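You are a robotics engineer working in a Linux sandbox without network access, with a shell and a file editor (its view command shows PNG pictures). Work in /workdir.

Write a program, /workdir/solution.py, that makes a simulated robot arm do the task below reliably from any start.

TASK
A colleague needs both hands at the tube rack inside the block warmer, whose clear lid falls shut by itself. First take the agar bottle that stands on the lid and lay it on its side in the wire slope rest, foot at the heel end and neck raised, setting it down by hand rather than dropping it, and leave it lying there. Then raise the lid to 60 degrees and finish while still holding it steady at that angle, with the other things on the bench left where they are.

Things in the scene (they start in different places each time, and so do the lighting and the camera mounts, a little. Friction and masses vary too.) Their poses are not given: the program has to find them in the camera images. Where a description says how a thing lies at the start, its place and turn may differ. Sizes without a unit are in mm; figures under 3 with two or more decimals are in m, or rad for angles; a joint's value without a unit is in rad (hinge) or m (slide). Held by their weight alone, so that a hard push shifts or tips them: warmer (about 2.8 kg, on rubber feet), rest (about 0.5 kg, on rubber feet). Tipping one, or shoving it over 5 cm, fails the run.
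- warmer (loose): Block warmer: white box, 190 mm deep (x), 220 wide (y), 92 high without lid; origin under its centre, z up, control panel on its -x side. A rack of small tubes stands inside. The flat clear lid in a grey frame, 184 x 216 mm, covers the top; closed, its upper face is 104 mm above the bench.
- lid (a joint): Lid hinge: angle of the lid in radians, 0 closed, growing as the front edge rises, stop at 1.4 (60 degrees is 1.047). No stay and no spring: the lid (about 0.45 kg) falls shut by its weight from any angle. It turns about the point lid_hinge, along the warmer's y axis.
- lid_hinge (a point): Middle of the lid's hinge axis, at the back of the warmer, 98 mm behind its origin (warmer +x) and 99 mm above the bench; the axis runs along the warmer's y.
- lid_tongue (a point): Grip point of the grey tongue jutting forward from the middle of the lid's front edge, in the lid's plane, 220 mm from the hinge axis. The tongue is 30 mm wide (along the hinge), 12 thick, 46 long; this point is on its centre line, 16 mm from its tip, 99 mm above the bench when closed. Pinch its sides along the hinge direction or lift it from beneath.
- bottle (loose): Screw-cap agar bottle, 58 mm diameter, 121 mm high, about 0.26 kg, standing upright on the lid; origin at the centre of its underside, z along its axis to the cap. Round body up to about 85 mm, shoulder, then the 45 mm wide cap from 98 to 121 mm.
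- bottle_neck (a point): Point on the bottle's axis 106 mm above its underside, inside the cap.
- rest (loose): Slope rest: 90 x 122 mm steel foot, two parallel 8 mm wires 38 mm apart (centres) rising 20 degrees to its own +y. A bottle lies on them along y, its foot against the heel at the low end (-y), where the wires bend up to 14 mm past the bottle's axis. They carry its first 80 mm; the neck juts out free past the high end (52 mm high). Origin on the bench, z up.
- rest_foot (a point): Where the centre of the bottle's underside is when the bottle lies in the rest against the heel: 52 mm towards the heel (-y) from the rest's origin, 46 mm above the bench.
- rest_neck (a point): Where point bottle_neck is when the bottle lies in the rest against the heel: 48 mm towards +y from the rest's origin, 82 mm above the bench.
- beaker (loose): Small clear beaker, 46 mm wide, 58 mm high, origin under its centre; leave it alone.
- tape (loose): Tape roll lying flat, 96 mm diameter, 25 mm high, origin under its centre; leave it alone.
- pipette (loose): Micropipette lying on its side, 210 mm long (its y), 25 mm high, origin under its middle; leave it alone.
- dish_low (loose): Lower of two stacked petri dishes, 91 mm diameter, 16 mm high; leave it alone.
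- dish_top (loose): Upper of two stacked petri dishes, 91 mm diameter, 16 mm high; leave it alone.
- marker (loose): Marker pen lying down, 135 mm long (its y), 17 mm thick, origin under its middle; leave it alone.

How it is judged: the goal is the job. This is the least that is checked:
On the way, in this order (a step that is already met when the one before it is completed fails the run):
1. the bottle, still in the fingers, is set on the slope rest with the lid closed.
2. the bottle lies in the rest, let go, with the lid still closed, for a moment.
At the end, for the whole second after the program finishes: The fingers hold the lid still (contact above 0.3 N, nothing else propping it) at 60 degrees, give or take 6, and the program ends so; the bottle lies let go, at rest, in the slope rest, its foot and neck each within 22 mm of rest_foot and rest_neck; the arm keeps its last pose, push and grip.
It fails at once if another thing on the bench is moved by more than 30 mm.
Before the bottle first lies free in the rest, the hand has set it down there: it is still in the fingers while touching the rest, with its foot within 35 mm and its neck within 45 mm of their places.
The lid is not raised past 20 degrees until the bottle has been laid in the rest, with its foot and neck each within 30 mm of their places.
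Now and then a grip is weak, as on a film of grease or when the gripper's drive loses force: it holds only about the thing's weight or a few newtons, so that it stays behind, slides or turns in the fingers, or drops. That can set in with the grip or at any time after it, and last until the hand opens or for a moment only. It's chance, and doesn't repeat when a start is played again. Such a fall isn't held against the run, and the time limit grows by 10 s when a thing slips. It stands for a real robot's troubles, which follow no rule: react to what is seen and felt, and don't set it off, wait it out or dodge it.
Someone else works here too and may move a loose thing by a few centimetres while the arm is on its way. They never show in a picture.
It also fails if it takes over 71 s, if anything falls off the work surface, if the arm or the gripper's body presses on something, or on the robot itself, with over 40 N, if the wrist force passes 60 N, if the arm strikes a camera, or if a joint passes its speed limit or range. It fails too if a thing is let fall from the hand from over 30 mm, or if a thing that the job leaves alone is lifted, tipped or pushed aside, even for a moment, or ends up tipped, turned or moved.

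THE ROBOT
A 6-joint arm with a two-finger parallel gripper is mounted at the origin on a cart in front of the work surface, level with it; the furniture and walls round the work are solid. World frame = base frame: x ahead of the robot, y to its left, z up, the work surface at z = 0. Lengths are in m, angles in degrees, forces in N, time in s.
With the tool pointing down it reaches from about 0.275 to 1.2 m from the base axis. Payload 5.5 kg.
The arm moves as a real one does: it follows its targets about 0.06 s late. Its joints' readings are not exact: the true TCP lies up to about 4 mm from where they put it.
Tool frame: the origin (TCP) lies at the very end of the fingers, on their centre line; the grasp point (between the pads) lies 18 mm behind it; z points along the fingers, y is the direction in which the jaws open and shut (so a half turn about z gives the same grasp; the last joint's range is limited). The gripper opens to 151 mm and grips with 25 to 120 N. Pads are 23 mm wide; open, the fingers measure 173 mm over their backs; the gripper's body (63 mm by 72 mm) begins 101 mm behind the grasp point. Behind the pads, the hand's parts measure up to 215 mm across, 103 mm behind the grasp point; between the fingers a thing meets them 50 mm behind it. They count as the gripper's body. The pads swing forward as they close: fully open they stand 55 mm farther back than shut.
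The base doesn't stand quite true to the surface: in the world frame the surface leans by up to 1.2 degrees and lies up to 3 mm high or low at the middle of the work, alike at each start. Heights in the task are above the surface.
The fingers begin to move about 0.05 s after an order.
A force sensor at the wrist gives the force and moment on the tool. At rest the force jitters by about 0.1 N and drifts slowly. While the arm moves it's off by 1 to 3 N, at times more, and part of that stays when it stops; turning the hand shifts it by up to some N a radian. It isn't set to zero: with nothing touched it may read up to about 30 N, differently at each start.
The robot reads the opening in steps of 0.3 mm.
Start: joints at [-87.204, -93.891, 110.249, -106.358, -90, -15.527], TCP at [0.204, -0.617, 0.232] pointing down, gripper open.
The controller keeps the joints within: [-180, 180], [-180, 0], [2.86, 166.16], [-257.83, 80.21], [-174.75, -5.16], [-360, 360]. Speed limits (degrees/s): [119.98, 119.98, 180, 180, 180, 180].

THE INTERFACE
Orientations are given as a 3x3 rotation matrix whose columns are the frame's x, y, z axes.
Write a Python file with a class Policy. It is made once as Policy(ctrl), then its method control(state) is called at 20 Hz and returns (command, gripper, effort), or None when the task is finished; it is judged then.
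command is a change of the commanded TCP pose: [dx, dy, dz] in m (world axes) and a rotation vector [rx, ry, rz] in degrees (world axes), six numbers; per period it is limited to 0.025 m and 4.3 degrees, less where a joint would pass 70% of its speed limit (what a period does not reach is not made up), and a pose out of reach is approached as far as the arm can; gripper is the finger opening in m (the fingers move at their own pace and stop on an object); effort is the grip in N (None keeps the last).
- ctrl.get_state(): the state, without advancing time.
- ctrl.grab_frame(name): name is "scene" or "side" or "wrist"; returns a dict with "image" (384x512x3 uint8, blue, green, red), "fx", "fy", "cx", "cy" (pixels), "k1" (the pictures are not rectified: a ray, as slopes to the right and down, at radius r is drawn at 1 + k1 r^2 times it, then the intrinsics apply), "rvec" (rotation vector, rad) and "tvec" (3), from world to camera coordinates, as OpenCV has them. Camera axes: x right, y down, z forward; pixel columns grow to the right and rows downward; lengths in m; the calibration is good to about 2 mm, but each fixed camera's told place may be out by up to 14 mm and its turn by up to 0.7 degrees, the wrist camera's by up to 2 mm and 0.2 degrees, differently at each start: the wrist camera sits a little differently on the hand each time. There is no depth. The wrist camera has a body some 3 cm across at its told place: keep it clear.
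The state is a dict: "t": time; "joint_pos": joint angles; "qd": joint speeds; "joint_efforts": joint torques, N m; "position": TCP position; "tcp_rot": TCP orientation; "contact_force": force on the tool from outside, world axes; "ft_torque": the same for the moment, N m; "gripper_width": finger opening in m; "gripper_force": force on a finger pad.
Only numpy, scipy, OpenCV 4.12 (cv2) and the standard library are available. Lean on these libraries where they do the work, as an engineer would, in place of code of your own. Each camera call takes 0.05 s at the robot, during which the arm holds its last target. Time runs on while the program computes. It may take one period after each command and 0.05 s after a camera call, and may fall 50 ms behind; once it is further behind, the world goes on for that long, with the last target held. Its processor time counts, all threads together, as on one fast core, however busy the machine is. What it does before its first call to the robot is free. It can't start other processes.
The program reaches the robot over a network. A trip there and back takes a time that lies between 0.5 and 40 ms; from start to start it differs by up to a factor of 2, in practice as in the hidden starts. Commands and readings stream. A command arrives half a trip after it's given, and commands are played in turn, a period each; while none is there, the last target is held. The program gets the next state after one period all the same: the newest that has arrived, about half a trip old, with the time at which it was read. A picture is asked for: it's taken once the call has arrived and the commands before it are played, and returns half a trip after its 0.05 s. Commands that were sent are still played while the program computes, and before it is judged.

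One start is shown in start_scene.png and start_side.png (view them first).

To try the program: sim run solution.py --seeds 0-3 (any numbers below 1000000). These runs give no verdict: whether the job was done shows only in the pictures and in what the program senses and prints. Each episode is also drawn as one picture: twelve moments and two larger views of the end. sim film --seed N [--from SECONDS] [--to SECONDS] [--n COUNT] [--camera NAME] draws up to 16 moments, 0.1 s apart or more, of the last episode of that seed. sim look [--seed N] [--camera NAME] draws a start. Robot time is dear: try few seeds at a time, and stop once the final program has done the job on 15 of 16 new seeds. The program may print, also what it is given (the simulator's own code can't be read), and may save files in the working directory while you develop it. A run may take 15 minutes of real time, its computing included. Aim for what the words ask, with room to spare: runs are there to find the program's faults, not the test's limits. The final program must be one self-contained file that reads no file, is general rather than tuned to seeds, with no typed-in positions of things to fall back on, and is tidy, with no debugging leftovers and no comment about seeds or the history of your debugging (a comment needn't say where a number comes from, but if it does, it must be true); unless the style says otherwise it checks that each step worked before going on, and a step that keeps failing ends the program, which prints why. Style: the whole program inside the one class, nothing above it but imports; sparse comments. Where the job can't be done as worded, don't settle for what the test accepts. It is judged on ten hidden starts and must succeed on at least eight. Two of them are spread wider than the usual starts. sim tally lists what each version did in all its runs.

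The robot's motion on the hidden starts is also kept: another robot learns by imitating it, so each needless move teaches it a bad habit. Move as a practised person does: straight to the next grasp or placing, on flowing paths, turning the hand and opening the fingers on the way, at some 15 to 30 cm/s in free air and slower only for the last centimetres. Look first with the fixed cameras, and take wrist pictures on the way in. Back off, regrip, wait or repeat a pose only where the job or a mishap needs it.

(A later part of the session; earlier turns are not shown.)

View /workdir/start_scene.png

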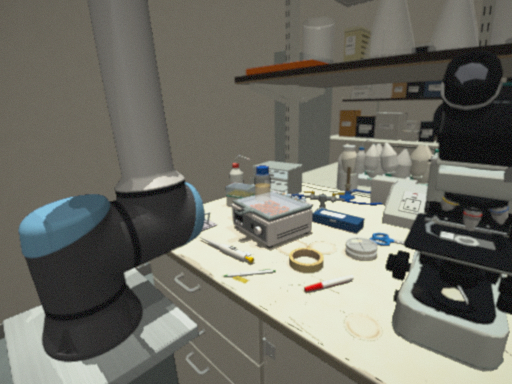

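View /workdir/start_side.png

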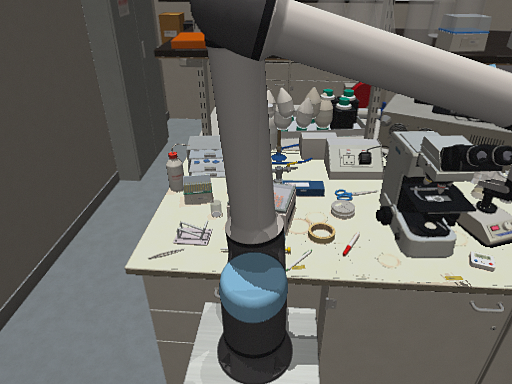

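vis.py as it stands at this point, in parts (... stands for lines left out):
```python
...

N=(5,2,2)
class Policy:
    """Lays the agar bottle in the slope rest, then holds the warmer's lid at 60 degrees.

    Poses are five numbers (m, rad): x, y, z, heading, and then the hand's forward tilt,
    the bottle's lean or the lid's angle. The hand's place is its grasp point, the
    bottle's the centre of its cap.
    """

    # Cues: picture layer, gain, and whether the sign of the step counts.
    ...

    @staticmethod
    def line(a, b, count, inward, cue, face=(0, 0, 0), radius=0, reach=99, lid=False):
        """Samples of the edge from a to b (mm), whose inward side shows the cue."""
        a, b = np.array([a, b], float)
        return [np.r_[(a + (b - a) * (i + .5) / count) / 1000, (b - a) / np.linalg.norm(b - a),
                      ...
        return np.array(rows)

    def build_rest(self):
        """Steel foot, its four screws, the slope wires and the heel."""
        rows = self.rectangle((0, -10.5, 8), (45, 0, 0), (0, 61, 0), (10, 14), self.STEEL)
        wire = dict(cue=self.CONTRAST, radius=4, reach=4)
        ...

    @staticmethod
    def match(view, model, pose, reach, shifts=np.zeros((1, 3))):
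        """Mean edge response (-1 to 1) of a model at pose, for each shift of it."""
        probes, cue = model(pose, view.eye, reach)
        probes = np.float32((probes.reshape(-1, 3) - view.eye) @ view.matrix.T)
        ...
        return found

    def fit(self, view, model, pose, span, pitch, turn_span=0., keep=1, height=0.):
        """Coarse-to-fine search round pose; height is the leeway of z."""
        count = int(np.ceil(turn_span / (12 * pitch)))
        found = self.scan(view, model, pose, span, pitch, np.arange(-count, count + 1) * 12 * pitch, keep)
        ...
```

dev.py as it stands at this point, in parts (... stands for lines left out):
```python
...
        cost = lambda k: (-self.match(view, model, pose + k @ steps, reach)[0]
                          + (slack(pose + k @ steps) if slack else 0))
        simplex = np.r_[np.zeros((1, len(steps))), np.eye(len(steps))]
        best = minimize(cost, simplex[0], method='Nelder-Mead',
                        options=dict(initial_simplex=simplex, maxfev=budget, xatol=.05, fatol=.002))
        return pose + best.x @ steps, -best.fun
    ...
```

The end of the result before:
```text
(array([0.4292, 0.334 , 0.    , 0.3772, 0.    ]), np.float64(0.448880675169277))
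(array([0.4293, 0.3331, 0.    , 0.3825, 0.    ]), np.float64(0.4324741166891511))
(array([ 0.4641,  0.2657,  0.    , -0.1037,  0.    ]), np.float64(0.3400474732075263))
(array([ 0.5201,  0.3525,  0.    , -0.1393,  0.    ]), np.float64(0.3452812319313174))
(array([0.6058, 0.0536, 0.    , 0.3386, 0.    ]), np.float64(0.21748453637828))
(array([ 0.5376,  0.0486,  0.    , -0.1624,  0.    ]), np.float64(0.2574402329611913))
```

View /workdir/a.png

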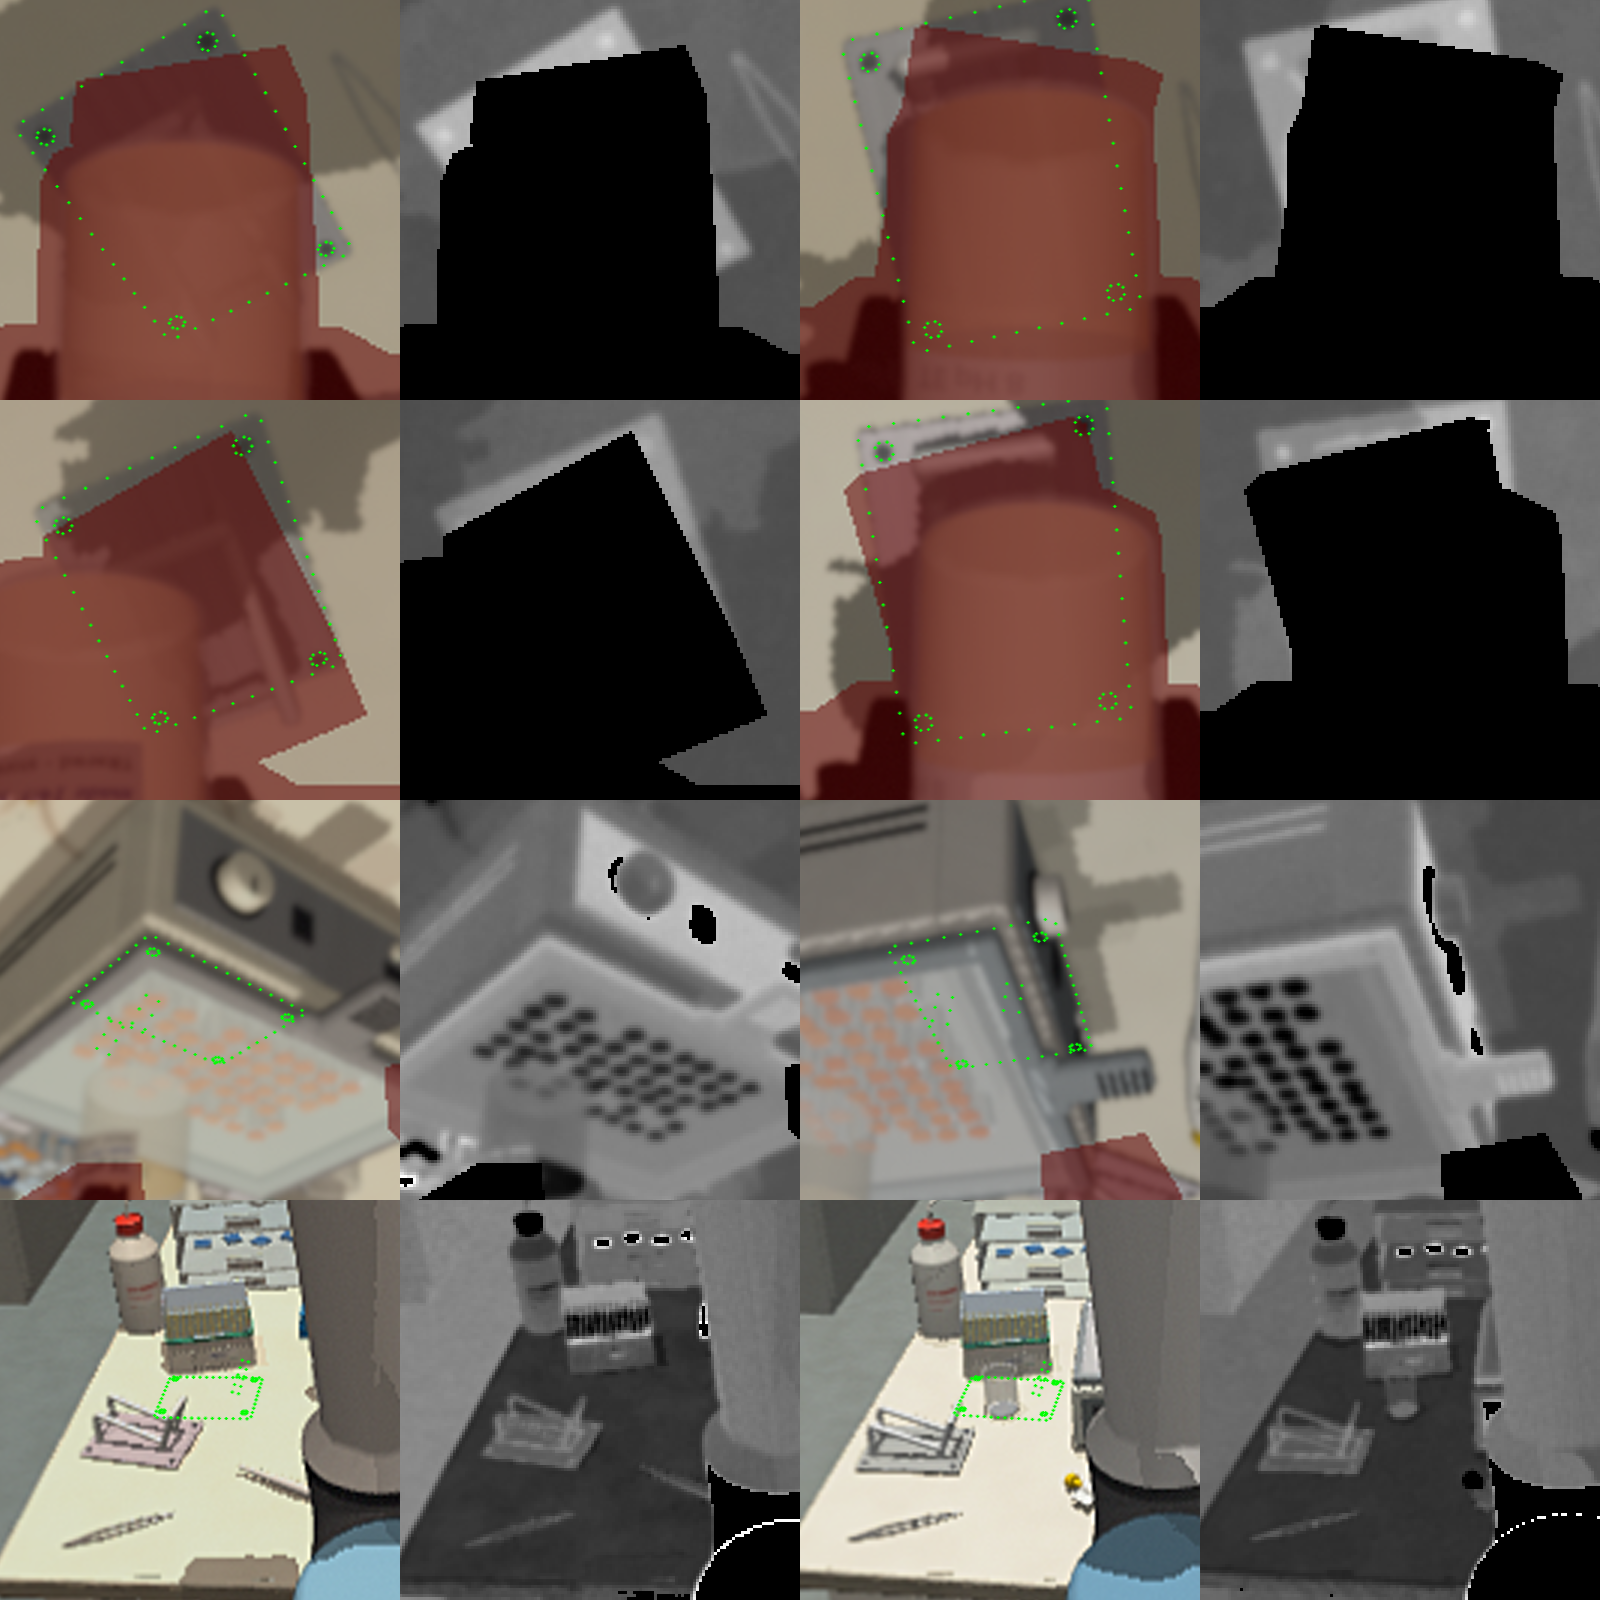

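```bash
cd /workdir; cat > solution.py <<'E'
import itertools
import time
from types import SimpleNamespace

import cv2
import numpy as np
from scipy.interpolate import BSpline
from scipy.optimize import minimize
from scipy.spatial.transform import Rotation


class Policy:
    """Lays the agar bottle in the slope rest, then holds the warmer's lid at 60 degrees.

    A pose is five numbers (m, rad): x, y, z, heading, and the hand's forward tilt, the
    bottle's lean or the lid's angle. The hand's place is its grasp point, the bottle's the
    centre of its cap. Steps are generators that yield once a control period.
    """

    class Mishap(Exception):
        """A step went wrong with nothing left in the hand, and can be tried again."""

    class Failure(Exception):
        """The job can't go on."""

    PERIOD, CRUISE, ACCEL, CREEP = .05, .28, .7, .018
    METRIC = np.array([1, 1, 1, .21, .24])
    UP = np.array([0, 0, 1., 0, 0])

    SEARCH_CENTRE, SEARCH_SPAN = np.array([.57, .09, 0, 0, 0]), (.22, .39)
    HINGE, LID_TOP, TONGUE_RADIUS, LID_GOAL = np.array([.098, 0, .099]), .104, .221, np.radians(60)
    CAP_HEIGHT, GRIP_HEIGHT = .1095, .05
    SEAT_FOOT, SEAT_LEAN = np.array([0, -.052, .046]), np.radians(70)

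    # Edge cues: picture layer, gain, and whether a step of either sign counts.
    BRIGHTER, DARKER, CONTRAST = (0, 5, 0), (0, -4, 0), (0, 3, 1)
    STEEL, BLUE, AMBER = (1, 16, 0), (2, 2.5, 0), (3, 12, 0)

    def __init__(self, ctrl):
        cv2.setNumThreads(1)
        self.ctrl = ctrl
        self.warmer_edges, self.rest_edges = self.build_warmer(), self.build_rest()
        self.state = self.pose = self.sent = self.mount = self.woke = None
        self.warmer = self.rest = self.bottle = self.grip = None
        self.rest_seen = self.laid = False
        self.opening, self.effort, self.forces = .125, 28., []
        self.steps = self.job()

    def control(self, state):
        self.state, self.woke = state, time.process_time()
        self.forces.append(np.array(state['contact_force']))
        if self.pose is None:
            self.pose = self.sent = self.hand_pose(state['position'], state['tcp_rot'], np.pi / 2)
        if next(self.steps, 'done') == 'done':
            return None
        (p0, r0), (p1, r1) = self.tool(self.sent), self.tool(self.pose)
        self.sent = self.pose.copy()
        return np.r_[p1 - p0, Rotation.from_matrix(r1 @ r0.T).as_rotvec(degrees=True)], self.opening, self.effort

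    # ---- The job ----

    def job(self):
        try:
            lead_in, first_looks = yield from self.survey()
            for _ in range(6):
                try:
                    if not self.laid:
                        yield from self.pick_bottle(lead_in, first_looks)
                        yield from self.lay_bottle()
                    yield from self.pinch_tongue()
                    yield from self.raise_lid()
                    return
                except self.Mishap as why:
                    print(f'{self.state["t"]:.1f} s: {why}')
                    lead_in, first_looks = [], []
                    yield from self.recover()
            raise self.Failure('too many mishaps')
        except self.Failure as why:
            print(f'Stopped: {why}')

    def survey(self):
        """Finds things with the fixed cameras; returns the way in and the looks to take on it."""
        shot = self.ctrl.grab_frame('wrist')
        rot, eye = self.camera_pose(shot)
        self.mount = rot @ self.state['tcp_rot'], rot @ (self.state['position'] - eye)
        scene, side = self.look('scene'), self.look('side')
        self.warmer, score = yield from self.fit(scene, self.warmer_model, self.SEARCH_CENTRE, self.SEARCH_SPAN, .014, .8, 3)
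        if score < .2:
            raise self.Failure('the warmer is not to be seen')
        on_lid = np.r_[self.warmer[:2], self.LID_TOP + self.CAP_HEIGHT, 0, 0]
        self.bottle, score = yield from self.fit(scene, self.cap_model, on_lid, .14, .008)
        if score < .35:
            raise self.Failure('no bottle is to be seen on the lid')

        def guess_rest():
            self.hide(side, [self.warmer_hull()])
            self.rest, _ = yield from self.fit(side, self.rest_model, self.SEARCH_CENTRE, self.SEARCH_SPAN, .012, .8, 6)

        def see_all():
            view = self.look('wrist')
            yield from self.see_warmer(view, .05)
            if (yield from self.see_bottle(view, .08)):
                self.opening = .1
            yield from self.see_rest(view)

        # The hand swings in towards the base, round the equipment that overhangs the bench's edge.
        start, grasp = self.pose, self.grasp_pose()
        lead_in = [np.r_[start[:3] + (-.09, .08, .01), self.blend(start, grasp, .1, .03)],
                   np.r_[start[:3] + (-.03, .33, .05), self.blend(start, grasp, .85, .45)]]
        return lead_in, [(np.inf, guess_rest), (.33, see_all)]

    def grasp_pose(self):
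        heading, lean = self.bottle[3:]
        centre = self.on_axis(self.bottle, self.GRIP_HEIGHT)
        if lean:
            return np.r_[centre, np.pi / 2 + self.wrap(heading - np.pi / 2), np.radians(75) - lean]
        # Come from the right as far as leaves the wrist over the clear part of the bench.
        heading = np.arcsin(np.clip((centre[1] + .27) / .31, .42, .85))
        return np.r_[centre, heading, np.radians(55 if centre[2] > self.LID_TOP else 40)]

    def pick_bottle(self, lead_in, first_looks):
        views = []

        def route():
            grasp = self.grasp_pose()
            return [*lead_in, *(self.behind(grasp, d) for d in (.19, .07) if d < distance - .03), grasp]

        def check():
            view = self.look('wrist')
            self.opening = .085 if self.bottle[4] else .1
            if not (yield from self.see_bottle(view, .05, views)) and not views:
                raise self.Mishap('the bottle is not where it was seen')

        distance = np.linalg.norm((self.grasp_pose() - self.pose)[:3])
        looks = [(d, check) for d in (.165, .075) if d < distance]
        if (yield from self.travel(route, first_looks + looks, until=lambda _: self.bumped())):
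            raise self.Mishap('bumped into something on the way to the bottle')
        if not (yield from self.squeeze(.045, .064)):
            raise self.Mishap('no firm hold of the bottle')
        self.grip = self.grip_of(self.pose, self.bottle)

    def seat(self, gap=0.):
        """The bottle's pose in the rest, with a gap to the heel."""
        foot = self.rest[:3] + self.turn(self.rest[3]) @ self.SEAT_FOOT
        angles = self.rest[3] + np.pi / 2, self.SEAT_LEAN
        return np.r_[foot + self.turn(*angles)[:, 2] * (self.CAP_HEIGHT + gap), angles]

    def seat_error(self, bottle):
        return max(np.linalg.norm(self.on_axis(bottle, h) - self.on_axis(self.seat(), h)) for h in (0, .106))

    def placing_pose(self):
        seat = self.seat(.005)
        pose = np.r_[0, 0, 0, seat[3], np.clip(self.grip[3] - seat[4], -1, .6)]
        pose[:3] = self.on_axis(seat, self.GRIP_HEIGHT) - self.on_axis(self.held(pose), self.GRIP_HEIGHT)
        return pose

    def lay_bottle(self):
        for attempt in range(4):
            touched = yield from self.carry(attempt == 0)
            self.stop()
            view = self.look('wrist')
            yield from self.see_grip(view)
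            as_planned = touched and np.linalg.norm((self.pose - self.placing_pose())[:3]) < .009
            if not as_planned:
                yield from self.see_rest(view)
            bottle = self.held(view.hand)
            low = (self.on_axis(bottle, self.GRIP_HEIGHT) - self.on_axis(self.seat(), self.GRIP_HEIGHT))[2] < .003
            if as_planned or ((touched or low) and self.rest_seen and self.seat_error(bottle) < .02):
                self.opening, self.grip, self.bottle = .08, None, bottle
                yield from self.hold(3)
                return
            print(f'{self.state["t"]:.1f} s: the bottle is not seated in the rest')
        raise self.Failure('the bottle does not go into the rest')

    def carry(self, picked_up):
        """Brings the held bottle down on the rest; returns whether it touched something."""
        start, origin, overshoot = self.pose.copy(), self.held(self.pose), .01
        far = np.linalg.norm((self.placing_pose() - start) * self.METRIC) > .1
        blind = not picked_up and not self.rest_seen
        stayed = lost_sight = False

        def route():
            end = self.placing_pose()
            ahead = np.array([np.cos(end[3]), np.sin(end[3]), 0, 0, 0])
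            hang = np.linalg.norm(self.on_axis(self.held(end), 0) - end[:3])
            clear = max(self.warmer[2] + self.LID_TOP + hang + .05, start[2] + .05)
            over = [np.r_[start[:2], clear, start[3:]], np.r_[end[:2], clear, self.blend(start, end, 1, .55)]]
            if blind:
                over.insert(1, np.r_[end[:2] - .1 * ahead[:2], clear + .08, end[3], .6])
            # The hand tips over last, so that the camera sees the heel past the bottle's foot.
            return [start + .025 * self.UP, *(over if far or blind else [start + .09 * self.UP]),
                    end + .012 * ahead + (0, 0, .06, 0, .15), end + .025 * self.UP, end - overshoot * self.UP]

        def check_lift():
            nonlocal stayed
            before = self.grip
            yield from self.see_grip(self.look('wrist'))
            stayed = np.linalg.norm(self.grip[:3] - before[:3]) > .008

        def check(last=False):
            nonlocal lost_sight
            view = self.look('wrist')
            yield from self.see_grip(view)
            yield from self.see_rest(view)
            lost_sight = last and not self.rest_seen

        def touch(to_go):
            return self.bumped() or (to_go < .06 and self.push()[2] > (3 if to_go < .02 else 6))

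        def until(to_go):
            if self.state['gripper_width'] < .025:
                raise self.Mishap('the bottle slipped out of the fingers')
            return stayed or lost_sight or (to_go < length - .02 and touch(to_go))

        length = self.plan([start, *route()])[1][0]
        looks = [(length - .022, check_lift)] * picked_up + [(d, check) for d in (.32, .19) if d < length - .06]
        stopped = yield from self.travel(route, looks + [(.095, lambda: check(True))], overshoot + .006, until)
        if stayed:
            self.stop()
            back = self.pose - max(self.held(self.pose)[2] - origin[2], .001) * self.UP
            yield from self.travel(lambda: [back], creep=.006, until=lambda _: self.push()[2] > 4)
            raise self.Mishap('the bottle slid in the fingers as it was lifted')
        return stopped and not lost_sight

    def tongue_pose(self, angle):
        """The hand follows the lid's turn as far as the arm's reach and the shelf allow."""
        frame = self.turn(self.warmer[3])
        shut, top, point = (self.warmer[:3] + frame @ (self.HINGE - self.turn(0, a)[:, 0] * self.TONGUE_RADIUS)
                            for a in (0, self.LID_GOAL, angle))
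        tilts = np.arcsin(np.clip([(np.hypot(*shut[:2]) - .3) / .38, (.76 - top[0]) / .38], 0, .42))
        return np.r_[point, self.warmer[3], tilts[0] - tilts.sum() * angle / self.LID_GOAL]

    def pinch_tongue(self):
        start, seen = self.pose.copy(), []

        def route():
            end = self.tongue_pose(0)
            away = [self.behind(start, .05), np.r_[self.behind(start, .08)[:2], .2, self.blend(start, end, .2, .2)]]
            return [*([] if self.laid else away), self.behind(end, .11), self.behind(end, .05), end]

        def check_bottle():
            view = self.look('wrist')
            self.bottle = self.seat()
            if not (yield from self.see_bottle(view, .03)) or self.seat_error(self.bottle) > .016:
                raise self.Mishap('the bottle does not lie properly in the rest')
            placed.append(True)

        def check_warmer(last=False):
            seen.append((yield from self.see_warmer(self.look('wrist'), .045)))
            self.opening = .07
            if last and not any(seen):
                raise self.Mishap('the warmer is not where it was seen')

        length, placed = self.plan([start, *route()])[1][0], []
        looks = [] if self.laid else [(length - .075, check_bottle)]
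        try:
            bumped = yield from self.travel(route, looks + [(.17, check_warmer), (.065, lambda: check_warmer(True))],
                                            until=lambda _: self.bumped())
        finally:
            self.laid = self.laid or bool(placed)
        if bumped:
            raise self.Mishap('bumped into something on the way to the lid')
        if not (yield from self.squeeze(.024, .036)):
            raise self.Mishap('no firm hold of the tongue')

    def raise_lid(self):
        free, give = np.median(self.forces[-10:-5], axis=0), np.zeros(5)

        def swing(start, end, periods):
            for u in np.linspace(0, 1, periods + 1)[1:]:
                angle = start + (end - start) * u * u * (3 - 2 * u)
                # Yield to strain along the lid and along its hinge.
                axes = self.turn(self.warmer[3], angle)[:, :2]
                strain = (self.forces[-1] - free) @ axes
                give[:3] += axes @ np.clip(3e-5 * (strain - np.clip(strain, -9, 9)), -.0005, .0005)
                self.pose = self.tongue_pose(angle) + give
                yield
                self.check_tongue()
            yield from self.hold(3)

        angle = self.LID_GOAL
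        yield from swing(0, angle, 36)
        for _ in range(4):
            lid, score = yield from self.see_lid(self.look('wrist'))
            self.check_tongue()
            error = self.LID_GOAL - lid
            if score < .08 or abs(error) > .2:
                raise self.Mishap('the lid has not come up with the hand')
            if abs(error) < np.radians(2):
                return
            yield from swing(angle, angle + error, 8)
            angle += error
        raise self.Mishap('the lid does not stay at its angle')

    def check_tongue(self):
        if self.state['gripper_width'] < .022:
            raise self.Mishap('the tongue slipped out of the fingers')

    def recover(self):
        """Opens the hand and finds the thing to be taken again."""
        self.stop()
        self.grip, self.opening = None, .08 if self.laid else .1
        yield from self.hold(6)
        if self.laid:
            if self.pose[2] < self.tongue_pose(0)[2] + .06:
                back = self.behind(self.pose, .09)
                yield from self.travel(lambda: [back])
            return
        if (yield from self.see_bottle(self.look('wrist'), .03)):
            if np.linalg.norm((self.grasp_pose() - self.pose) * self.METRIC) < .06:
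                return
        self.opening = .15
        heading, middle = np.pi / 2, (self.warmer + self.rest)[:2] / 2
        for spot in (self.pose[:2], middle + (-.08, -.12), middle + (-.08, .14), middle + (-.08, -.3)):
            route = [self.behind(self.pose, .08), np.r_[spot, .33, heading, 0]]
            yield from self.travel(lambda: route)
            if (yield from self.search_bottle()):
                return
        raise self.Failure('the bottle is not to be found')

    # ---- Looking at things ----

    def see_warmer(self, view, span):
        pose, score = yield from self.fit(view, self.warmer_model, self.warmer, span, .009, .2, height=.004)
        if score > .22:
            self.warmer = pose
        return score > .22

    def see_lid(self, view):
        trials = [np.r_[self.warmer[:4], angle] for angle in np.radians(np.arange(40, 75))]
        best = max(trials, key=lambda pose: self.match(view, self.lid_model, pose, .002)[0])
        yield from self.share_time()
        pose, score = self.polish([view], self.lid_model, best, [(0, 0, 0, 0, .008)])
        return pose[4], score

    def see_rest(self, view):
        self.hide(view, [self.warmer_hull(), self.bottle_hull(self.held(view.hand) if self.grip is not None else self.bottle)])
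        pose, score = yield from self.fit(view, self.rest_model, self.rest, .05, .008, .25, 2, .002)
        if score < .25 and not self.rest_seen:
            pose, score = yield from self.fit(view, self.rest_model, self.SEARCH_CENTRE, self.SEARCH_SPAN, .012, .8, 6)
        if score > (.2 if self.rest_seen else .25):
            self.rest, self.rest_seen = pose, True

    def see_bottle(self, view, span, earlier=None):
        """Follows the free bottle; earlier views of it, if it hasn't moved since, add parallax."""
        lying, guess = self.bottle[4] > 0, self.bottle
        model = self.bottle_model if lying else self.cap_model
        pose, score = yield from self.fit(view, model, guess, span, .006, .3 * lying, 2, .003)
        if score < (.25 if lying else .4):
            return False
        views = [] if earlier is None else earlier
        if views and self.match(views[-1], model, pose, .004)[0] < .8 * score:
            views.clear()
        views.append(view)
        sight = pose[:3] - view.eye
        steps = [np.r_[.012 * sight, 0, 0], np.r_[.004 * np.cross(sight, (0, 0, 1)), 0, 0], .001 * self.UP]
        steps += [(0, 0, 0, .02, 0), (0, 0, 0, 0, .03)] * bool(lying)
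        yield from self.share_time()
        self.bottle, _ = self.polish(views, model, pose, steps, lambda p: self.strays(p - guess, (1, 1, .004, 1, .05)))
        return True

    def search_bottle(self):
        """Looks for the bottle standing or lying on the bench, the lid or the rest, until it keeps still."""
        bench, flat = self.SEARCH_CENTRE, np.array([0, 0, .029, 0, np.pi / 2])
        lid = np.r_[self.warmer[:3], 0, 0] + self.LID_TOP * self.UP
        cases = [(lid + self.CAP_HEIGHT * self.UP, .12), (lid + flat, .16), (self.seat(), .11),
                 (bench + self.CAP_HEIGHT * self.UP, (.3, .39)), (bench + flat, (.3, .39))]
        view, found = self.look('wrist'), []
        for pose, span in cases:
            found.append((yield from self.fit(view, self.bottle_model, pose, span, .012, np.pi * (pose[4] > 0), 4, .004)))
        self.bottle, score = max(found, key=lambda f: f[1])
        if score < .28:
            return False
        for _ in range(8):
            before = self.bottle
            if not (yield from self.see_bottle(self.look('wrist'), .07)):
                return False
            if np.linalg.norm((self.bottle - before)[:2]) < .004:
                return True
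            yield from self.hold(5)
        return False

    def see_grip(self, view):
        """Measures how the bottle has slid or turned between the pads."""
        guess, frame = self.held(view.hand), self.turn(view.hand[3])
        axes = self.turn(*guess[3:])
        shifts = np.array([a * axes[:, 2] + b * axes[:, 0] for a in np.arange(-.06, .03, .003) for b in np.arange(-.018, .02, .006)])
        trials = []
        for angle in np.arange(-6, 7) * .12:
            cap = view.hand[:3] + frame @ self.turn(0, angle) @ frame.T @ (guess - view.hand)[:3]
            pose = np.r_[cap, guess[3], guess[4] + angle]
            moved = shifts @ frame @ self.turn(0, angle).T @ frame.T
            scores = self.match(view, self.bottle_model, pose, .003, moved)
            trials.append((scores.max() - .05 * abs(angle), pose + np.r_[moved[scores.argmax()], 0, 0]))
        steps = [np.r_[.001 * axes[:, 2], 0, 0], np.r_[.003 * axes[:, 0], 0, 0], np.r_[.001 * axes[:, 1], 0, 0]]
        pose, score = self.polish([view], self.bottle_model, guess, steps, lambda p: self.strays(p - guess, .003))
        best, slid = max(trials, key=lambda t: t[0])
        if best > self.match(view, self.bottle_model, pose, .003)[0] + .05:
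            yield from self.share_time()
            pose, score = self.polish([view], self.bottle_model, slid, steps + [np.r_[.06 * .05 * axes[:, 0], 0, .05]])
        if score > .15:
            self.grip = self.grip_of(view.hand, pose)

    # ---- Moving ----

    def plan(self, knots, creep=0.):
        """A rounded path by the knots, with the distance left and the speed limit at each point."""
        degree = min(2, len(knots) - 1)
        breaks = np.r_[[0] * degree, np.linspace(0, 1, len(knots) - degree + 1), [1] * degree]
        path = BSpline(breaks, np.array(knots), degree)(np.linspace(0, 1, 300))
        moves = np.diff(path, axis=0) * self.METRIC
        lengths = np.linalg.norm(moves, axis=1) + 1e-9
        left = np.r_[np.cumsum(lengths[::-1])[::-1], 0]
        bend = np.linalg.norm(np.diff(moves / lengths[:, None], axis=0), axis=1) / lengths[1:]
        limit = np.minimum(self.CRUISE, np.r_[1, np.sqrt(1.5 * self.ACCEL / (bend + 1e-6)), self.CREEP])
        if creep:
            limit = np.minimum(limit, self.CREEP + 4 * np.maximum(left - creep, 0))
        braking = 1.4 * self.ACCEL * left
        return path, left, np.sqrt(np.minimum.accumulate((limit ** 2 - braking)[::-1])[::-1] + braking)

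    def travel(self, route, looks=(), creep=0., until=lambda to_go: False):
        """Follows route(), re-aiming after each (distance left, look); returns whether until() ended it."""
        start, looks = self.pose.copy(), list(looks)
        path, left, limit = self.plan([start, *route()], creep)
        index = np.arange(len(path))
        at, speed, drift, drift_rate, looking = 0., 0., np.zeros(5), np.zeros(5), None

        def point():
            return np.array([np.interp(at, index, column) for column in path.T])

        while at < index[-1] or looking or np.linalg.norm(drift * self.METRIC) > .0005:
            if not looking and looks and np.interp(at, index, left) <= looks[0][0]:
                looking = looks.pop(0)[1]()
            if looking:
                if next(looking, 'done') == 'done':
                    looking = None
                path, left, limit = self.plan([start, *route()], creep)
                drift = self.pose - point()
            to_go = np.interp(at, index, left)
            lined_up = np.clip(1.3 - 3 * np.linalg.norm(drift * self.METRIC) / (to_go + .004), 0, 1)
            speed = min(speed + self.ACCEL * self.PERIOD, np.interp(speed * self.PERIOD / 2 - to_go, -left, limit),
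                        max(self.CRUISE * lined_up, .6 * speed))
            at = np.interp(speed * self.PERIOD - to_go, -left, index)
            drift_rate = .4 * drift_rate - .15 * drift
            drift_rate /= max(1, np.linalg.norm(drift_rate * self.METRIC) / .004)
            drift = drift + drift_rate
            self.pose = point() + drift
            yield
            if until(to_go):
                return True
        return False

    def squeeze(self, least, most):
        """Closes the fingers; returns whether they press on something of that width."""
        self.opening, width = 0., np.inf
        for count in range(25):
            yield
            last, width = width, self.state['gripper_width']
            if count > 2 and last - width < .001:
                break
        return least < width < most

    def stop(self):
        self.pose = self.hand_pose(self.state['position'], self.state['tcp_rot'], self.pose[3])

    @staticmethod
    def hold(periods):
        yield from [None] * periods

    def share_time(self):
        """Lets the arm have its next command when this period's computing time is spent."""
        if time.process_time() - self.woke > .03:
            yield

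    def push(self):
        return self.forces[-1] - np.median(self.forces[-12:], axis=0)

    def bumped(self):
        return np.linalg.norm(self.push()) > 12

    # ---- Geometry ----

    @staticmethod
    def wrap(angle):
        return (angle + np.pi) % (2 * np.pi) - np.pi

    @staticmethod
    def turn(heading, lean=0.):
        c, s, cl, sl = np.cos(heading), np.sin(heading), np.cos(lean), np.sin(lean)
        return np.array([[c * cl, -s, c * sl], [s * cl, c, s * sl], [-sl, 0, cl]])

    @staticmethod
    def blend(a, b, heading_share, tilt_share):
        return a[3:] + (b - a)[3:] * (heading_share, tilt_share)

    def tool(self, pose):
        rot = self.turn(pose[3], np.pi - pose[4])
        return pose[:3] + .018 * rot[:, 2], rot

    def hand_pose(self, tcp, rot, near):
        heading = near + self.wrap(np.arctan2(-rot[0][1], rot[1][1]) - near)
        return np.r_[tcp - .018 * np.transpose(rot)[2], heading, np.arctan2(-rot[2][0], -rot[2][2])]

    def behind(self, pose, distance):
        return pose - np.r_[distance * self.tool(pose)[1][:, 2], 0, 0]

    def on_axis(self, bottle, height):
        return bottle[:3] + self.turn(*bottle[3:])[:, 2] * (height - self.CAP_HEIGHT)

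    def grip_of(self, hand, bottle):
        """The cap's place in the hand's frame, and the angle between hand and bottle."""
        return np.r_[(bottle - hand)[:3] @ self.tool(hand)[1], hand[4] + bottle[4]]

    def held(self, hand):
        return np.r_[hand[:3] + self.tool(hand)[1] @ self.grip[:3], hand[3], self.grip[3] - hand[4]]

    # ---- Edge models ----

    @staticmethod
    def line(a, b, count, inward, cue, face=(0, 0, 0), radius=0, reach=99, lid=False):
        """Samples of the edge from a to b (mm), whose inward side shows the cue."""
        a, b = np.array([a, b], float)
        return [np.r_[(a + (b - a) * (i + .5) / count) / 1000, (b - a) / np.linalg.norm(b - a),
                      inward, face, cue, radius / 1000, reach / 1000, lid] for i in range(count)]

    def rectangle(self, centre, u, v, counts, cue, **kind):
        centre, u, v = np.array([centre, u, v], float)
        return [row for p, q, count in ((u, v, counts[0]), (v, u, counts[1])) for side in (q, -q)
                for row in self.line(centre + side - p, centre + side + p, count, -side, cue, **kind)]

    def build_warmer(self):
        """Lid window, lid rim, tongue ribs, control panel, display, tongue sides and vents."""
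        top, front = dict(face=(0, 0, 1), lid=True), dict(face=(-1, 0, 0))
        rows = self.rectangle((0, 0, 104), (80.5, 0, 0), (0, 98, 0), (10, 12), self.BRIGHTER, reach=6, **top)
        rows += self.rectangle((0, 0, 101), (93.5, 0, 0), (0, 107.5, 0), (6, 6), self.CONTRAST, lid=True)
        rows += self.rectangle((-124, 0, 106), (12, 0, 0), (0, 11, 0), (4, 2), self.DARKER, reach=3, **top)
        rows += self.rectangle((-97, 0, 49.5), (0, 96.5, 0), (0, 0, 28.5), (12, 4), self.DARKER, **front)
        rows += self.rectangle((-98, 57, 57), (0, 26, 0), (0, 0, 12), (4, 2), self.DARKER, reach=6, **front)
        for side in (-1, 1):
            y = 15 * side
            rows += self.line((-136, y, 101), (-102, y, 101), 4, (0, -side, 0), self.CONTRAST, reach=3, lid=True)
            y = 110 * side
            for z, way in ((27, 1), (41.5, -1)):
                rows += self.line((-63, y, z), (78, y, z), 6, (0, 0, way), self.DARKER, face=(0, side, 0), reach=6)
        return np.array(rows)

    def build_rest(self):
        """Steel foot, its four screws, the slope wires and the heel."""
        rows = self.rectangle((0, -10.5, 8), (45, 0, 0), (0, 61, 0), (10, 14), self.STEEL)
        wire = dict(cue=self.CONTRAST, radius=4, reach=4)
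        for side in (-1, 1):
            x = 19 * side
            for y in (-62.5, 41.5):
                rows += self.rectangle((36 * side, y, 11), (3, 0, 0), (0, 3, 0), (2, 2), self.DARKER, reach=3)
            for way in (-1, 1):
                rows += self.line((x, -42, 21), (x, 32, 48), 2, (way, 0, 0), **wire)
                rows += self.line((x, -48, 23), (x, -60, 57), 3, (way, 0, 0), **wire)
        return np.array(rows)

    def straddle(self, edges, pose, eye, reach):
        """Pairs of probes on either side of the edges that face the eye, and their cues."""
        frame = self.turn(pose[3])
        point, along, inward, face, cue = (edges[:, i:i + 3] for i in range(0, 15, 3))
        sight = (eye - pose[:3]) @ frame - point
        sight /= np.linalg.norm(sight, axis=1, keepdims=True)
        across = np.cross(along, sight)
        length = np.linalg.norm(across, axis=1, keepdims=True)
        across *= np.sign((across * inward).sum(1, keepdims=True)) / length
        seen = (length[:, 0] > .3) & (((face * sight).sum(1) > .12) | ~face.any(1))
        point = point - across * edges[:, 15:16]
        step = across * np.minimum(reach, edges[:, 16:17])
        return np.stack([point + step, point - step])[:, seen] @ frame.T + pose[:3], cue[seen]

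    def warmer_model(self, pose, eye, reach):
        return self.straddle(self.warmer_edges, pose, eye, reach)

    def lid_model(self, pose, eye, reach):
        edges = self.warmer_edges[self.warmer_edges[:, 17] > 0]
        edges[:, :3] -= self.HINGE
        edges[:, :12] = (edges[:, :12].reshape(-1, 3) @ self.turn(0, pose[4]).T).reshape(-1, 12)
        edges[:, :3] += self.HINGE
        return self.straddle(edges, pose, eye, reach)

    def rest_model(self, pose, eye, reach):
        return self.straddle(self.rest_edges, pose, eye, reach)

    def cylinder(self, pose, eye, reach, low, high, radius, cue):
        """Probes inside and outside the outline of the bottle's part between two heights."""
        frame, centre, half = self.turn(*pose[3:]), self.on_axis(pose, (low + high) / 2), (high - low) / 2
        ex, ey, ez = (eye - centre) @ frame
        flank = np.arccos(min(1, radius / np.hypot(ex, ey)))
        arc, column = np.arange(-.875, .9, .25), np.arange(-.75, .8, .3)
        rims = [np.pi + (np.pi - flank) * arc if end * ez > half else flank * arc for end in (-1, 1)]
        angle = np.arctan2(ey, ex) + np.concatenate([*rims, [flank] * 6, [-flank] * 6])
        unit = np.stack([np.cos(angle), np.sin(angle), np.concatenate([[-1] * 8, [1] * 8, column, column])], 1)
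        size = np.array([radius, radius, half])
        return np.stack([unit * (size - reach), unit * (size + reach)]) @ frame.T + centre, np.tile(cue, (len(unit), 1))

    def cap_model(self, pose, eye, reach):
        return self.cylinder(pose, eye, reach, .098, .121, .0225, self.BLUE)

    def bottle_model(self, pose, eye, reach):
        cap, agar = self.cap_model(pose, eye, reach), self.cylinder(pose, eye, reach, .003, .052, .0273, self.AMBER)
        return np.concatenate([cap[0], agar[0]], 1), np.concatenate([cap[1], agar[1]])

    def warmer_hull(self):
        corners = list(itertools.product((-.097, .097), (-.11, .11), (.01, self.LID_TOP)))
        return corners @ self.turn(self.warmer[3]).T + self.warmer[:3]

    def bottle_hull(self, pose):
        rings = [(r * np.cos(a), r * np.sin(a), z - self.CAP_HEIGHT) for a in np.arange(12) * np.pi / 6
                 for r, z in ((.031, -.001), (.031, .09), (.025, .123))]
        return rings @ self.turn(*pose[3:]).T + pose[:3]

    def hand_hulls(self, tcp, rot):
        half = self.state['gripper_width'] / 2
        back = .08 - np.sqrt(max(.08 ** 2 - half ** 2, 0))
        pad = [(x, half + y, z - back) for x in (-.013, .013)
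               for y, z in ((-.001, .003), (.013, .003), (-.001, -.04), (.03, -.04))]
        link = [(x, y, z) for x, inset in ((-.013, 0), (.021, .012))
                for y, z in ((half + inset, -.036 - back), (half + .042, -.036 - back), (.006 + inset, -.125), (.045, -.15))]
        palm = list(itertools.product((-.02, .02), (0, .05), (-.118, -.16)))
        return [(np.array(part) * (1, side, 1)) @ rot.T + tcp for part in (pad, link, palm) for side in (-1, 1)]

    # ---- Matching models to pictures ----

    @staticmethod
    def camera_pose(shot):
        rot = cv2.Rodrigues(np.array(shot['rvec'], float))[0]
        return rot, -rot.T @ np.ravel(shot['tvec'])

    def look(self, name):
        """A rectified picture as four cue layers, NaN where it tells nothing."""
        shot = self.ctrl.grab_frame(name)
        lens = np.array([[shot['fx'], 0, shot['cx']], [0, shot['fy'], shot['cy']], [0, 0, 1]])
        image = cv2.undistort(shot['image'], lens, np.array([shot['k1'], 0, 0, 0]))
        blue, green, red = cv2.split(cv2.GaussianBlur(np.float32(image), (0, 0), .7) + 12)
        b, g, r = np.log(blue), np.log(green), np.log(red)
        light, cool = (b + g + r) / 3, b - (g + r) / 2
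        white = float(np.percentile(light[::4, ::4], 90))
        colourful = cv2.dilate(np.uint8(np.abs(cool + .1) > .3), np.ones((9, 9), np.uint8)) > 0
        steel = np.where(colourful | (light < white - 1.1), np.nan, cool - light / 8)
        vivid = np.maximum(np.minimum(blue - red, 2.5 * (blue - green)) / float(np.exp(white - 1)), -.6)
        layers = np.stack([light, steel, vivid, np.maximum(r - b, 0)])
        layers[:, [0, -1]] = np.nan
        rot, eye = self.camera_pose(shot)
        view = SimpleNamespace(layers=layers, eye=eye, matrix=lens @ rot, focal=shot['fx'])
        if name == 'wrist':
            tcp, tool = eye + rot.T @ self.mount[1], rot.T @ self.mount[0]
            view.hand = self.hand_pose(tcp, tool, self.pose[3])
            self.hide(view, self.hand_hulls(tcp, tool))
        return view

    @staticmethod
    def hide(view, hulls):
        for points in hulls:
            pixels = (points - view.eye) @ view.matrix.T
            pixels = pixels[pixels[:, 2] > .02]
            if len(pixels) > 2:
                outline = cv2.convexHull(np.int32(pixels[:, :2] / pixels[:, 2:]))
                for layer in view.layers:
                    cv2.fillConvexPoly(layer, outline, np.nan)

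    @staticmethod
    def match(view, model, pose, reach, shifts=((0, 0, 0),)):
        """Mean edge response (-1 to 1) of a model at pose, for each shift of it."""
        probes, cue = model(pose, view.eye, reach)
        probes = np.float32((probes.reshape(-1, 3) - view.eye) @ view.matrix.T)
        shifts = np.float32(shifts @ view.matrix.T)
        layer, gain, unsigned = np.float32(cue).T
        u, v, w = (probes[:, i] + shifts[:, i:i + 1] for i in range(3))
        _, rows, columns = view.layers.shape
        w = np.maximum(w, 1e-3)
        v = np.clip(v / w, 0, rows - 1) + np.tile(layer * rows, 2)
        values = cv2.remap(view.layers.reshape(-1, columns), u / w, v, cv2.INTER_LINEAR, borderValue=np.nan)
        step = (values[:, :len(cue)] - values[:, len(cue):]) * gain
        size = np.abs(step)
        step = np.where(unsigned, size - .2, step) / (1 + size)
        return np.nansum(step, 1) / (.7 * np.isfinite(step).sum(1) + .3 * len(cue))

    @staticmethod
    def strays(change, leeway):
        return .005 * np.sum((change / leeway) ** 2)

    def polish(self, views, model, pose, steps, penalty=lambda pose: 0):
        """Climbs to the best match along the given steps of the pose."""
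        reaches = [1.3 * np.linalg.norm(view.eye - pose[:3]) / view.focal for view in views]
        steps = np.array(steps)

        def cost(k):
            trial = pose + k @ steps
            return penalty(trial) - sum(self.match(v, model, trial, r)[0] for v, r in zip(views, reaches)) / len(views)

        simplex = np.r_[np.zeros((1, len(steps))), np.eye(len(steps))]
        best = minimize(cost, simplex[0], method='Nelder-Mead',
                        options=dict(initial_simplex=simplex, maxfev=18 * len(steps), xatol=.1, fatol=.002))
        return pose + best.x @ steps, -best.fun

    def scan(self, view, model, pose, span, pitch, turns, keep=1):
        """The best distinct poses on a level grid round pose, with their scores."""
        xs, ys = (np.arange(-s, s + pitch / 2, pitch) for s in np.broadcast_to(span, 2))
        shifts = np.stack(np.meshgrid(xs, ys, [0]), -1).reshape(-1, 3)
        reach = max(.7 * pitch, np.linalg.norm(view.eye - pose[:3]) / view.focal)
        scores, found = np.zeros((len(turns), len(shifts))), []
        for i, turn in enumerate(turns):
            scores[i] = self.match(view, model, pose + (0, 0, 0, turn, 0), reach, shifts)
            yield from self.share_time()
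        for _ in range(keep):
            i, k = np.unravel_index(scores.argmax(), scores.shape)
            found.append((pose + np.r_[shifts[k], turns[i], 0], scores[i, k]))
            scores[:, np.linalg.norm(shifts - shifts[k], axis=1) < 2.5 * pitch] = -1
        return found

    def fit(self, view, model, pose, span, pitch, turn_span=0., keep=1, height=0.):
        """Coarse-to-fine search round pose; height is the leeway of z."""
        count = int(np.ceil(turn_span / (12 * pitch)))
        found = yield from self.scan(view, model, pose, span, pitch, np.arange(-count, count + 1) * 12 * pitch, keep)
        while pitch > .003:
            turns, finer = np.arange(-2, 3) * 4 * pitch if count else [0], []
            for candidate, _ in found:
                finer += yield from self.scan(view, model, candidate, pitch, pitch / 3, turns)
            found, pitch = sorted(finer, key=lambda f: -f[1])[:(len(finer) + 1) // 2], pitch / 3
        best = found[0][0]
        steps = [(.0015, 0, 0, 0, 0), (0, .0015, 0, 0, 0)] + [(0, 0, 0, .02, 0)] * bool(count)
        steps += [np.r_[.012 * (best[:3] - view.eye), 0, 0]] * bool(height)
        return self.polish([view], model, best, steps, lambda p: self.strays(p[2] - pose[2], height or 1))
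E
cat > wrap.py <<'E'


import pickle as _pk, time as _tm
_Base = Policy
np.set_printoptions(precision=4, suppress=True, linewidth=160)
class _Ctrl:
    def __init__(s, c, o): s.c, s.o = c, o
    def get_state(s): return s.c.get_state()
    def grab_frame(s, n):
        f = s.c.grab_frame(n); o = s.o
        o._put('f', dict(f, name=n, st=o.state, pose=o.pose, mount=o.mount, est={k: np.copy(getattr(o, k)) for k in ('warmer', 'rest', 'bottle', 'grip') if getattr(o, k, None) is not None})); return f
class Policy(_Base):
    def __init__(s, c):
        import os
        s._name = 'd/q_%d_%d.pkl' % (_tm.time() % 1e5, int.from_bytes(os.urandom(2), 'big')); s._f = open(s._name, 'wb'); print(s._name); s._slow = []
        super().__init__(_Ctrl(c, s))
    def _put(s, k, x): _pk.dump((k, x), s._f); s._f.flush()
    def _say(s, *a): print('%.2f' % s.state['t'], *a)
    def fit(s, view, model, pose, span, *a, **k):
        r = yield from super().fit(view, model, pose, span, *a, **k)
        s._say(model.__name__, 'W' if np.size(span) > 1 else '', r[0], '%.2f' % r[1]); return r
    def see_grip(s, view):
        yield from super().see_grip(view)
        s._say('grip', s.grip, '%.2f' % s.match(view, s.bottle_model, s.held(view.hand), .001)[0], 'w %.4f f %.0f' % (s.state['gripper_width'], s.state['gripper_force']))
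    def see_bottle(s, *a):
        r = yield from super().see_bottle(*a)
        if r: s._say('   ->', s.bottle, *(['seat err %.4f' % s.seat_error(s.bottle)] if s.bottle[4] else []))
        return r
    def see_lid(s, v):
        r = yield from super().see_lid(v); s._say('lid %.1f %.2f' % (np.degrees(r[0]), r[1]), 'w', s.state['gripper_width'], 'f %.1f' % s.state['gripper_force']); return r
    def carry(s, p):
        r = yield from super().carry(p)
        s._say('touch', r, (s.hand_pose(s.state['position'], s.state['tcp_rot'], s.pose[3]) - s.placing_pose())[:3]); return r
    def control(s, st):
        t = _tm.process_time()
        r = super().control(st)
        c = _tm.process_time() - t
        if c > .075: s._slow.append((round(st['t'], 1), int(c * 1e3)))
        s._put('l', dict(st, pose=s.pose.copy(), cpu=c, opening=s.opening))
        if r is None: print('slow', s._slow)
        return r
E
cat >> tv.py <<'E'
def load(k):
    log,fr=[],[]
    with open(sorted(glob.glob('d/q_*%s*'%k))[-1],'rb') as f:
        while True:
            try: a,x=pickle.load(f)
            except Exception: break
            (log if a=='l' else fr).append(x)
    return log,fr
E
sed -i "s/^log,fr=.*/log,fr=load(sys.argv[1])/" sh.py
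cat solution.py wrap.py > dev.py; time sim run dev.py --seeds 2,5,9 | cut -c1-170
```

```text
seed 2: ran (16.0 s)
  peaks (forces smoothed over 0.04 s; joint_speed as a share of its limit): {'wrist_N': 15.76, 'joint_speed': 0.44}; upsets: ['rest was moved 19 mm at 6.9 s']
  printed:
    d/q_18912_57951.pkl
    0.61 warmer_model W [ 0.5534 -0.0228  0.     -0.4093  0.    ] 0.43
    0.66 cap_model  [0.5908 0.0049 0.2135 0.     0.    ] 0.73
    1.06 rest_model W [0.4761 0.2967 0.     0.1223 0.    ] 0.37
    3.22 warmer_model  [ 0.5563 -0.0249  0.0061 -0.4062  0.    ] 0.37
    3.27 cap_model  [0.5974 0.0093 0.2142 0.     0.    ] 0.60
    3.27    -> [0.596  0.0075 0.2146 0.     0.    ]
    3.32 rest_model  [0.4543 0.2945 0.001  0.1203 0.    ] 0.27
    3.87 cap_model  [0.6021 0.0167 0.2145 0.     0.    ] 0.64
    3.87    -> [0.6021 0.0167 0.2145 0.     0.    ]
    4.22 cap_model  [0.599  0.0109 0.2158 0.     0.    ] 0.65
    4.28    -> [0.5994 0.0116 0.2156 0.     0.    ]
    5.38 grip [-0.0456  0.0024 -0.0394  0.9599] 0.31 w 0.0563 f 30
    6.67 grip [-0.0453  0.0024 -0.0402  0.9599] 0.36 w 0.0563 f 30
    6.78 rest_model  [0.4509 0.2828 0.0017 0.1326 0.    ] 0.41
    7.17 grip [-0.0447  0.0016 -0.0413  0.9599] 0.38 w 0.0563 f 30
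    7.28 rest_model  [0.4678 0.2728 0.0015 0.1358 0.    ] 0.43
    7.58 grip [-0.0444  0.0016 -0.0421  0.9599] 0.40 w 0.0563 f 30
    7.68 rest_model  [0.4683 0.2729 0.0009 0.1325 0.    ] 0.42
    8.68 touch True [-0.0001  0.0001  0.0015]
    8.68 grip [-0.0439  0.0014 -0.0435  0.9599] 0.44 w 0.0563 f 31
    9.44 bottle_model  [0.4633 0.3248 0.0853 1.6919 1.2217] 0.66
    9.49    -> [0.4634 0.3247 0.0856 1.6917 1.219 ] seat err 0.0026
    11.20 warmer_model  [ 0.557  -0.0286  0.0024 -0.3895  0.    ] 0.44
    11.80 warmer_model  [ 0.557  -0.0279  0.0027 -0.3899  0.    ] 0.41
    14.70 lid 60.1 0.28 w 0.028623 f 29.5
    slow [(0.0, 220), (5.4, 96), (6.7, 119), (7.2, 119), (7.3, 82), (8.7, 98), (9.4, 77)]
seed 5: ran (16.9 s)
  peaks (forces smoothed over 0.04 s; joint_speed as a share of its limit): {'wrist_N': 16.53, 'joint_speed': 0.51}
  printed:
    d/q_18912_36102.pkl
    0.51 warmer_model W [ 0.5519 -0.1339  0.      0.0316  0.    ] 0.48
    0.56 cap_model  [ 0.5905 -0.1352  0.2135  0.      0.    ] 0.71
    1.01 rest_model W [ 0.5117  0.3625  0.     -0.1714  0.    ] 0.40
    3.02 warmer_model  [ 0.5501 -0.1326  0.0031  0.035   0.    ] 0.44
    3.07 cap_model  [ 0.5909 -0.1302  0.2119  0.      0.    ] 0.69
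    3.07    -> [ 0.5917 -0.1297  0.2117  0.      0.    ]
    3.12 rest_model  [ 0.5034  0.3656  0.0006 -0.1542  0.    ] 0.34
    3.67 cap_model  [ 0.6014 -0.1252  0.2117  0.      0.    ] 0.65
    3.67    -> [ 0.6031 -0.1244  0.2112  0.      0.    ]
    4.02 cap_model  [ 0.5872 -0.1345  0.2122  0.      0.    ] 0.58
    4.07    -> [ 0.5966 -0.1286  0.2127  0.      0.    ]
    5.17 grip [-0.046   0.0022 -0.0378  0.9599] 0.33 w 0.0566 f 30
    7.12 grip [-0.0452  0.0023 -0.0395  0.9599] 0.40 w 0.0566 f 30
    7.22 rest_model  [ 0.5008  0.3539  0.0004 -0.1577  0.    ] 0.43
    7.62 grip [-0.0443  0.0018 -0.0406  0.9599] 0.40 w 0.0566 f 30
    7.73 rest_model  [ 0.5007  0.3539  0.0004 -0.1523  0.    ] 0.42
    8.08 grip [-0.0443  0.0018 -0.0408  0.9599] 0.41 w 0.0566 f 30
    8.18 rest_model  [ 0.5016  0.354   0.0002 -0.1545  0.    ] 0.43
    9.08 touch True [-0.0002  0.0001  0.0026]
    9.08 grip [-0.0443  0.0018 -0.0408  0.9599] 0.42 w 0.0566 f 31
    9.89 bottle_model  [0.5117 0.4046 0.0842 1.4001 1.2217] 0.59
    9.94    -> [0.5118 0.4047 0.0835 1.4003 1.2317] seat err 0.0023
    11.99 warmer_model  [ 0.549  -0.1326  0.0004  0.0339  0.    ] 0.47
    12.70 warmer_model  [ 0.5496 -0.1325  0.0008  0.0302  0.    ] 0.41
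    15.60 lid 59.6 0.30 w 0.028952 f 29.6
    slow [(0.0, 203), (0.2, 79), (5.2, 96), (7.1, 117), (7.6, 108), (8.1, 87), (9.1, 83), (9.9, 77), (15.5, 83)]
seed 9: ran (16.07 s)
  peaks (forces smoothed over 0.04 s; joint_speed as a share of its limit): {'wrist_N': 16.46, 'joint_speed': 0.53}; upsets: ['rest was moved 22 mm at 7.0 s']
  printed:
    d/q_18912_35667.pkl
    0.52 warmer_model W [0.5476 0.0108 0.     0.4568 0.    ] 0.40
    0.57 cap_model  [0.5917 0.0311 0.2135 0.     0.    ] 0.69
    1.02 rest_model W [ 0.4648  0.3467  0.     -0.2554  0.    ] 0.39
    3.17 warmer_model  [ 0.5368 -0.0132  0.0047  0.3903  0.    ] 0.32
    3.23 cap_model  [0.5576 0.0014 0.2157 0.     0.    ] 0.56
    3.23    -> [0.5571 0.0009 0.2158 0.     0.    ]
    3.27 rest_model  [ 0.4843  0.345   0.0004 -0.2632  0.    ] 0.30
    3.79 cap_model  [ 0.5538 -0.0065  0.2166  0.      0.    ] 0.56
    3.84    -> [ 0.5537 -0.0066  0.2165  0.      0.    ]
    4.15 cap_model  [0.5611 0.0058 0.2159 0.     0.    ] 0.54
    4.20    -> [ 0.5559 -0.0033  0.2155  0.      0.    ]
    5.30 grip [-0.0526  0.0025 -0.0322  0.9599] 0.31 w 0.0549 f 29
    6.62 grip [-0.053   0.0024 -0.0304  0.9599] 0.35 w 0.0549 f 30
    6.72 rest_model  [ 0.4823  0.3351  0.0008 -0.2593  0.    ] 0.42
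    7.12 grip [-0.0534  0.0023 -0.029   0.9599] 0.37 w 0.0549 f 30
    7.24 rest_model  [ 0.4641  0.3236  0.001  -0.2637  0.    ] 0.44
    7.54 grip [-0.0535  0.0023 -0.0285  0.9599] 0.38 w 0.0549 f 30
    7.65 rest_model  [ 0.4641  0.3229  0.001  -0.2592  0.    ] 0.39
    8.70 touch True [0.0002 0.     0.001 ]
    8.70 grip [-0.0535  0.0023 -0.0288  0.9599] 0.40 w 0.0549 f 30
    9.53 bottle_model  [0.4797 0.3741 0.0863 1.301  1.2217] 0.58
    9.57    -> [0.4797 0.3743 0.0863 1.3017 1.2354] seat err 0.0040
    11.19 warmer_model  [ 0.5351 -0.0152  0.0032  0.3847  0.    ] 0.36
    11.85 warmer_model  [ 0.5355 -0.014   0.0027  0.3844  0.    ] 0.33
    14.76 lid 59.7 0.25 w 0.028623 f 29.4
    slow [(0.0, 206), (5.3, 104), (6.6, 93), (7.1, 100), (7.5, 104), (8.7, 95)]
seed 2 drawn, picture: /workdir/pics/film_31_2.png
seed 5 drawn, picture: /workdir/pics/film_31_5.png
seed 9 drawn, picture: /workdir/pics/film_31_9.png
3 run

real	2m9.125s
user	0m0.073s
sys	0m0.049s
```

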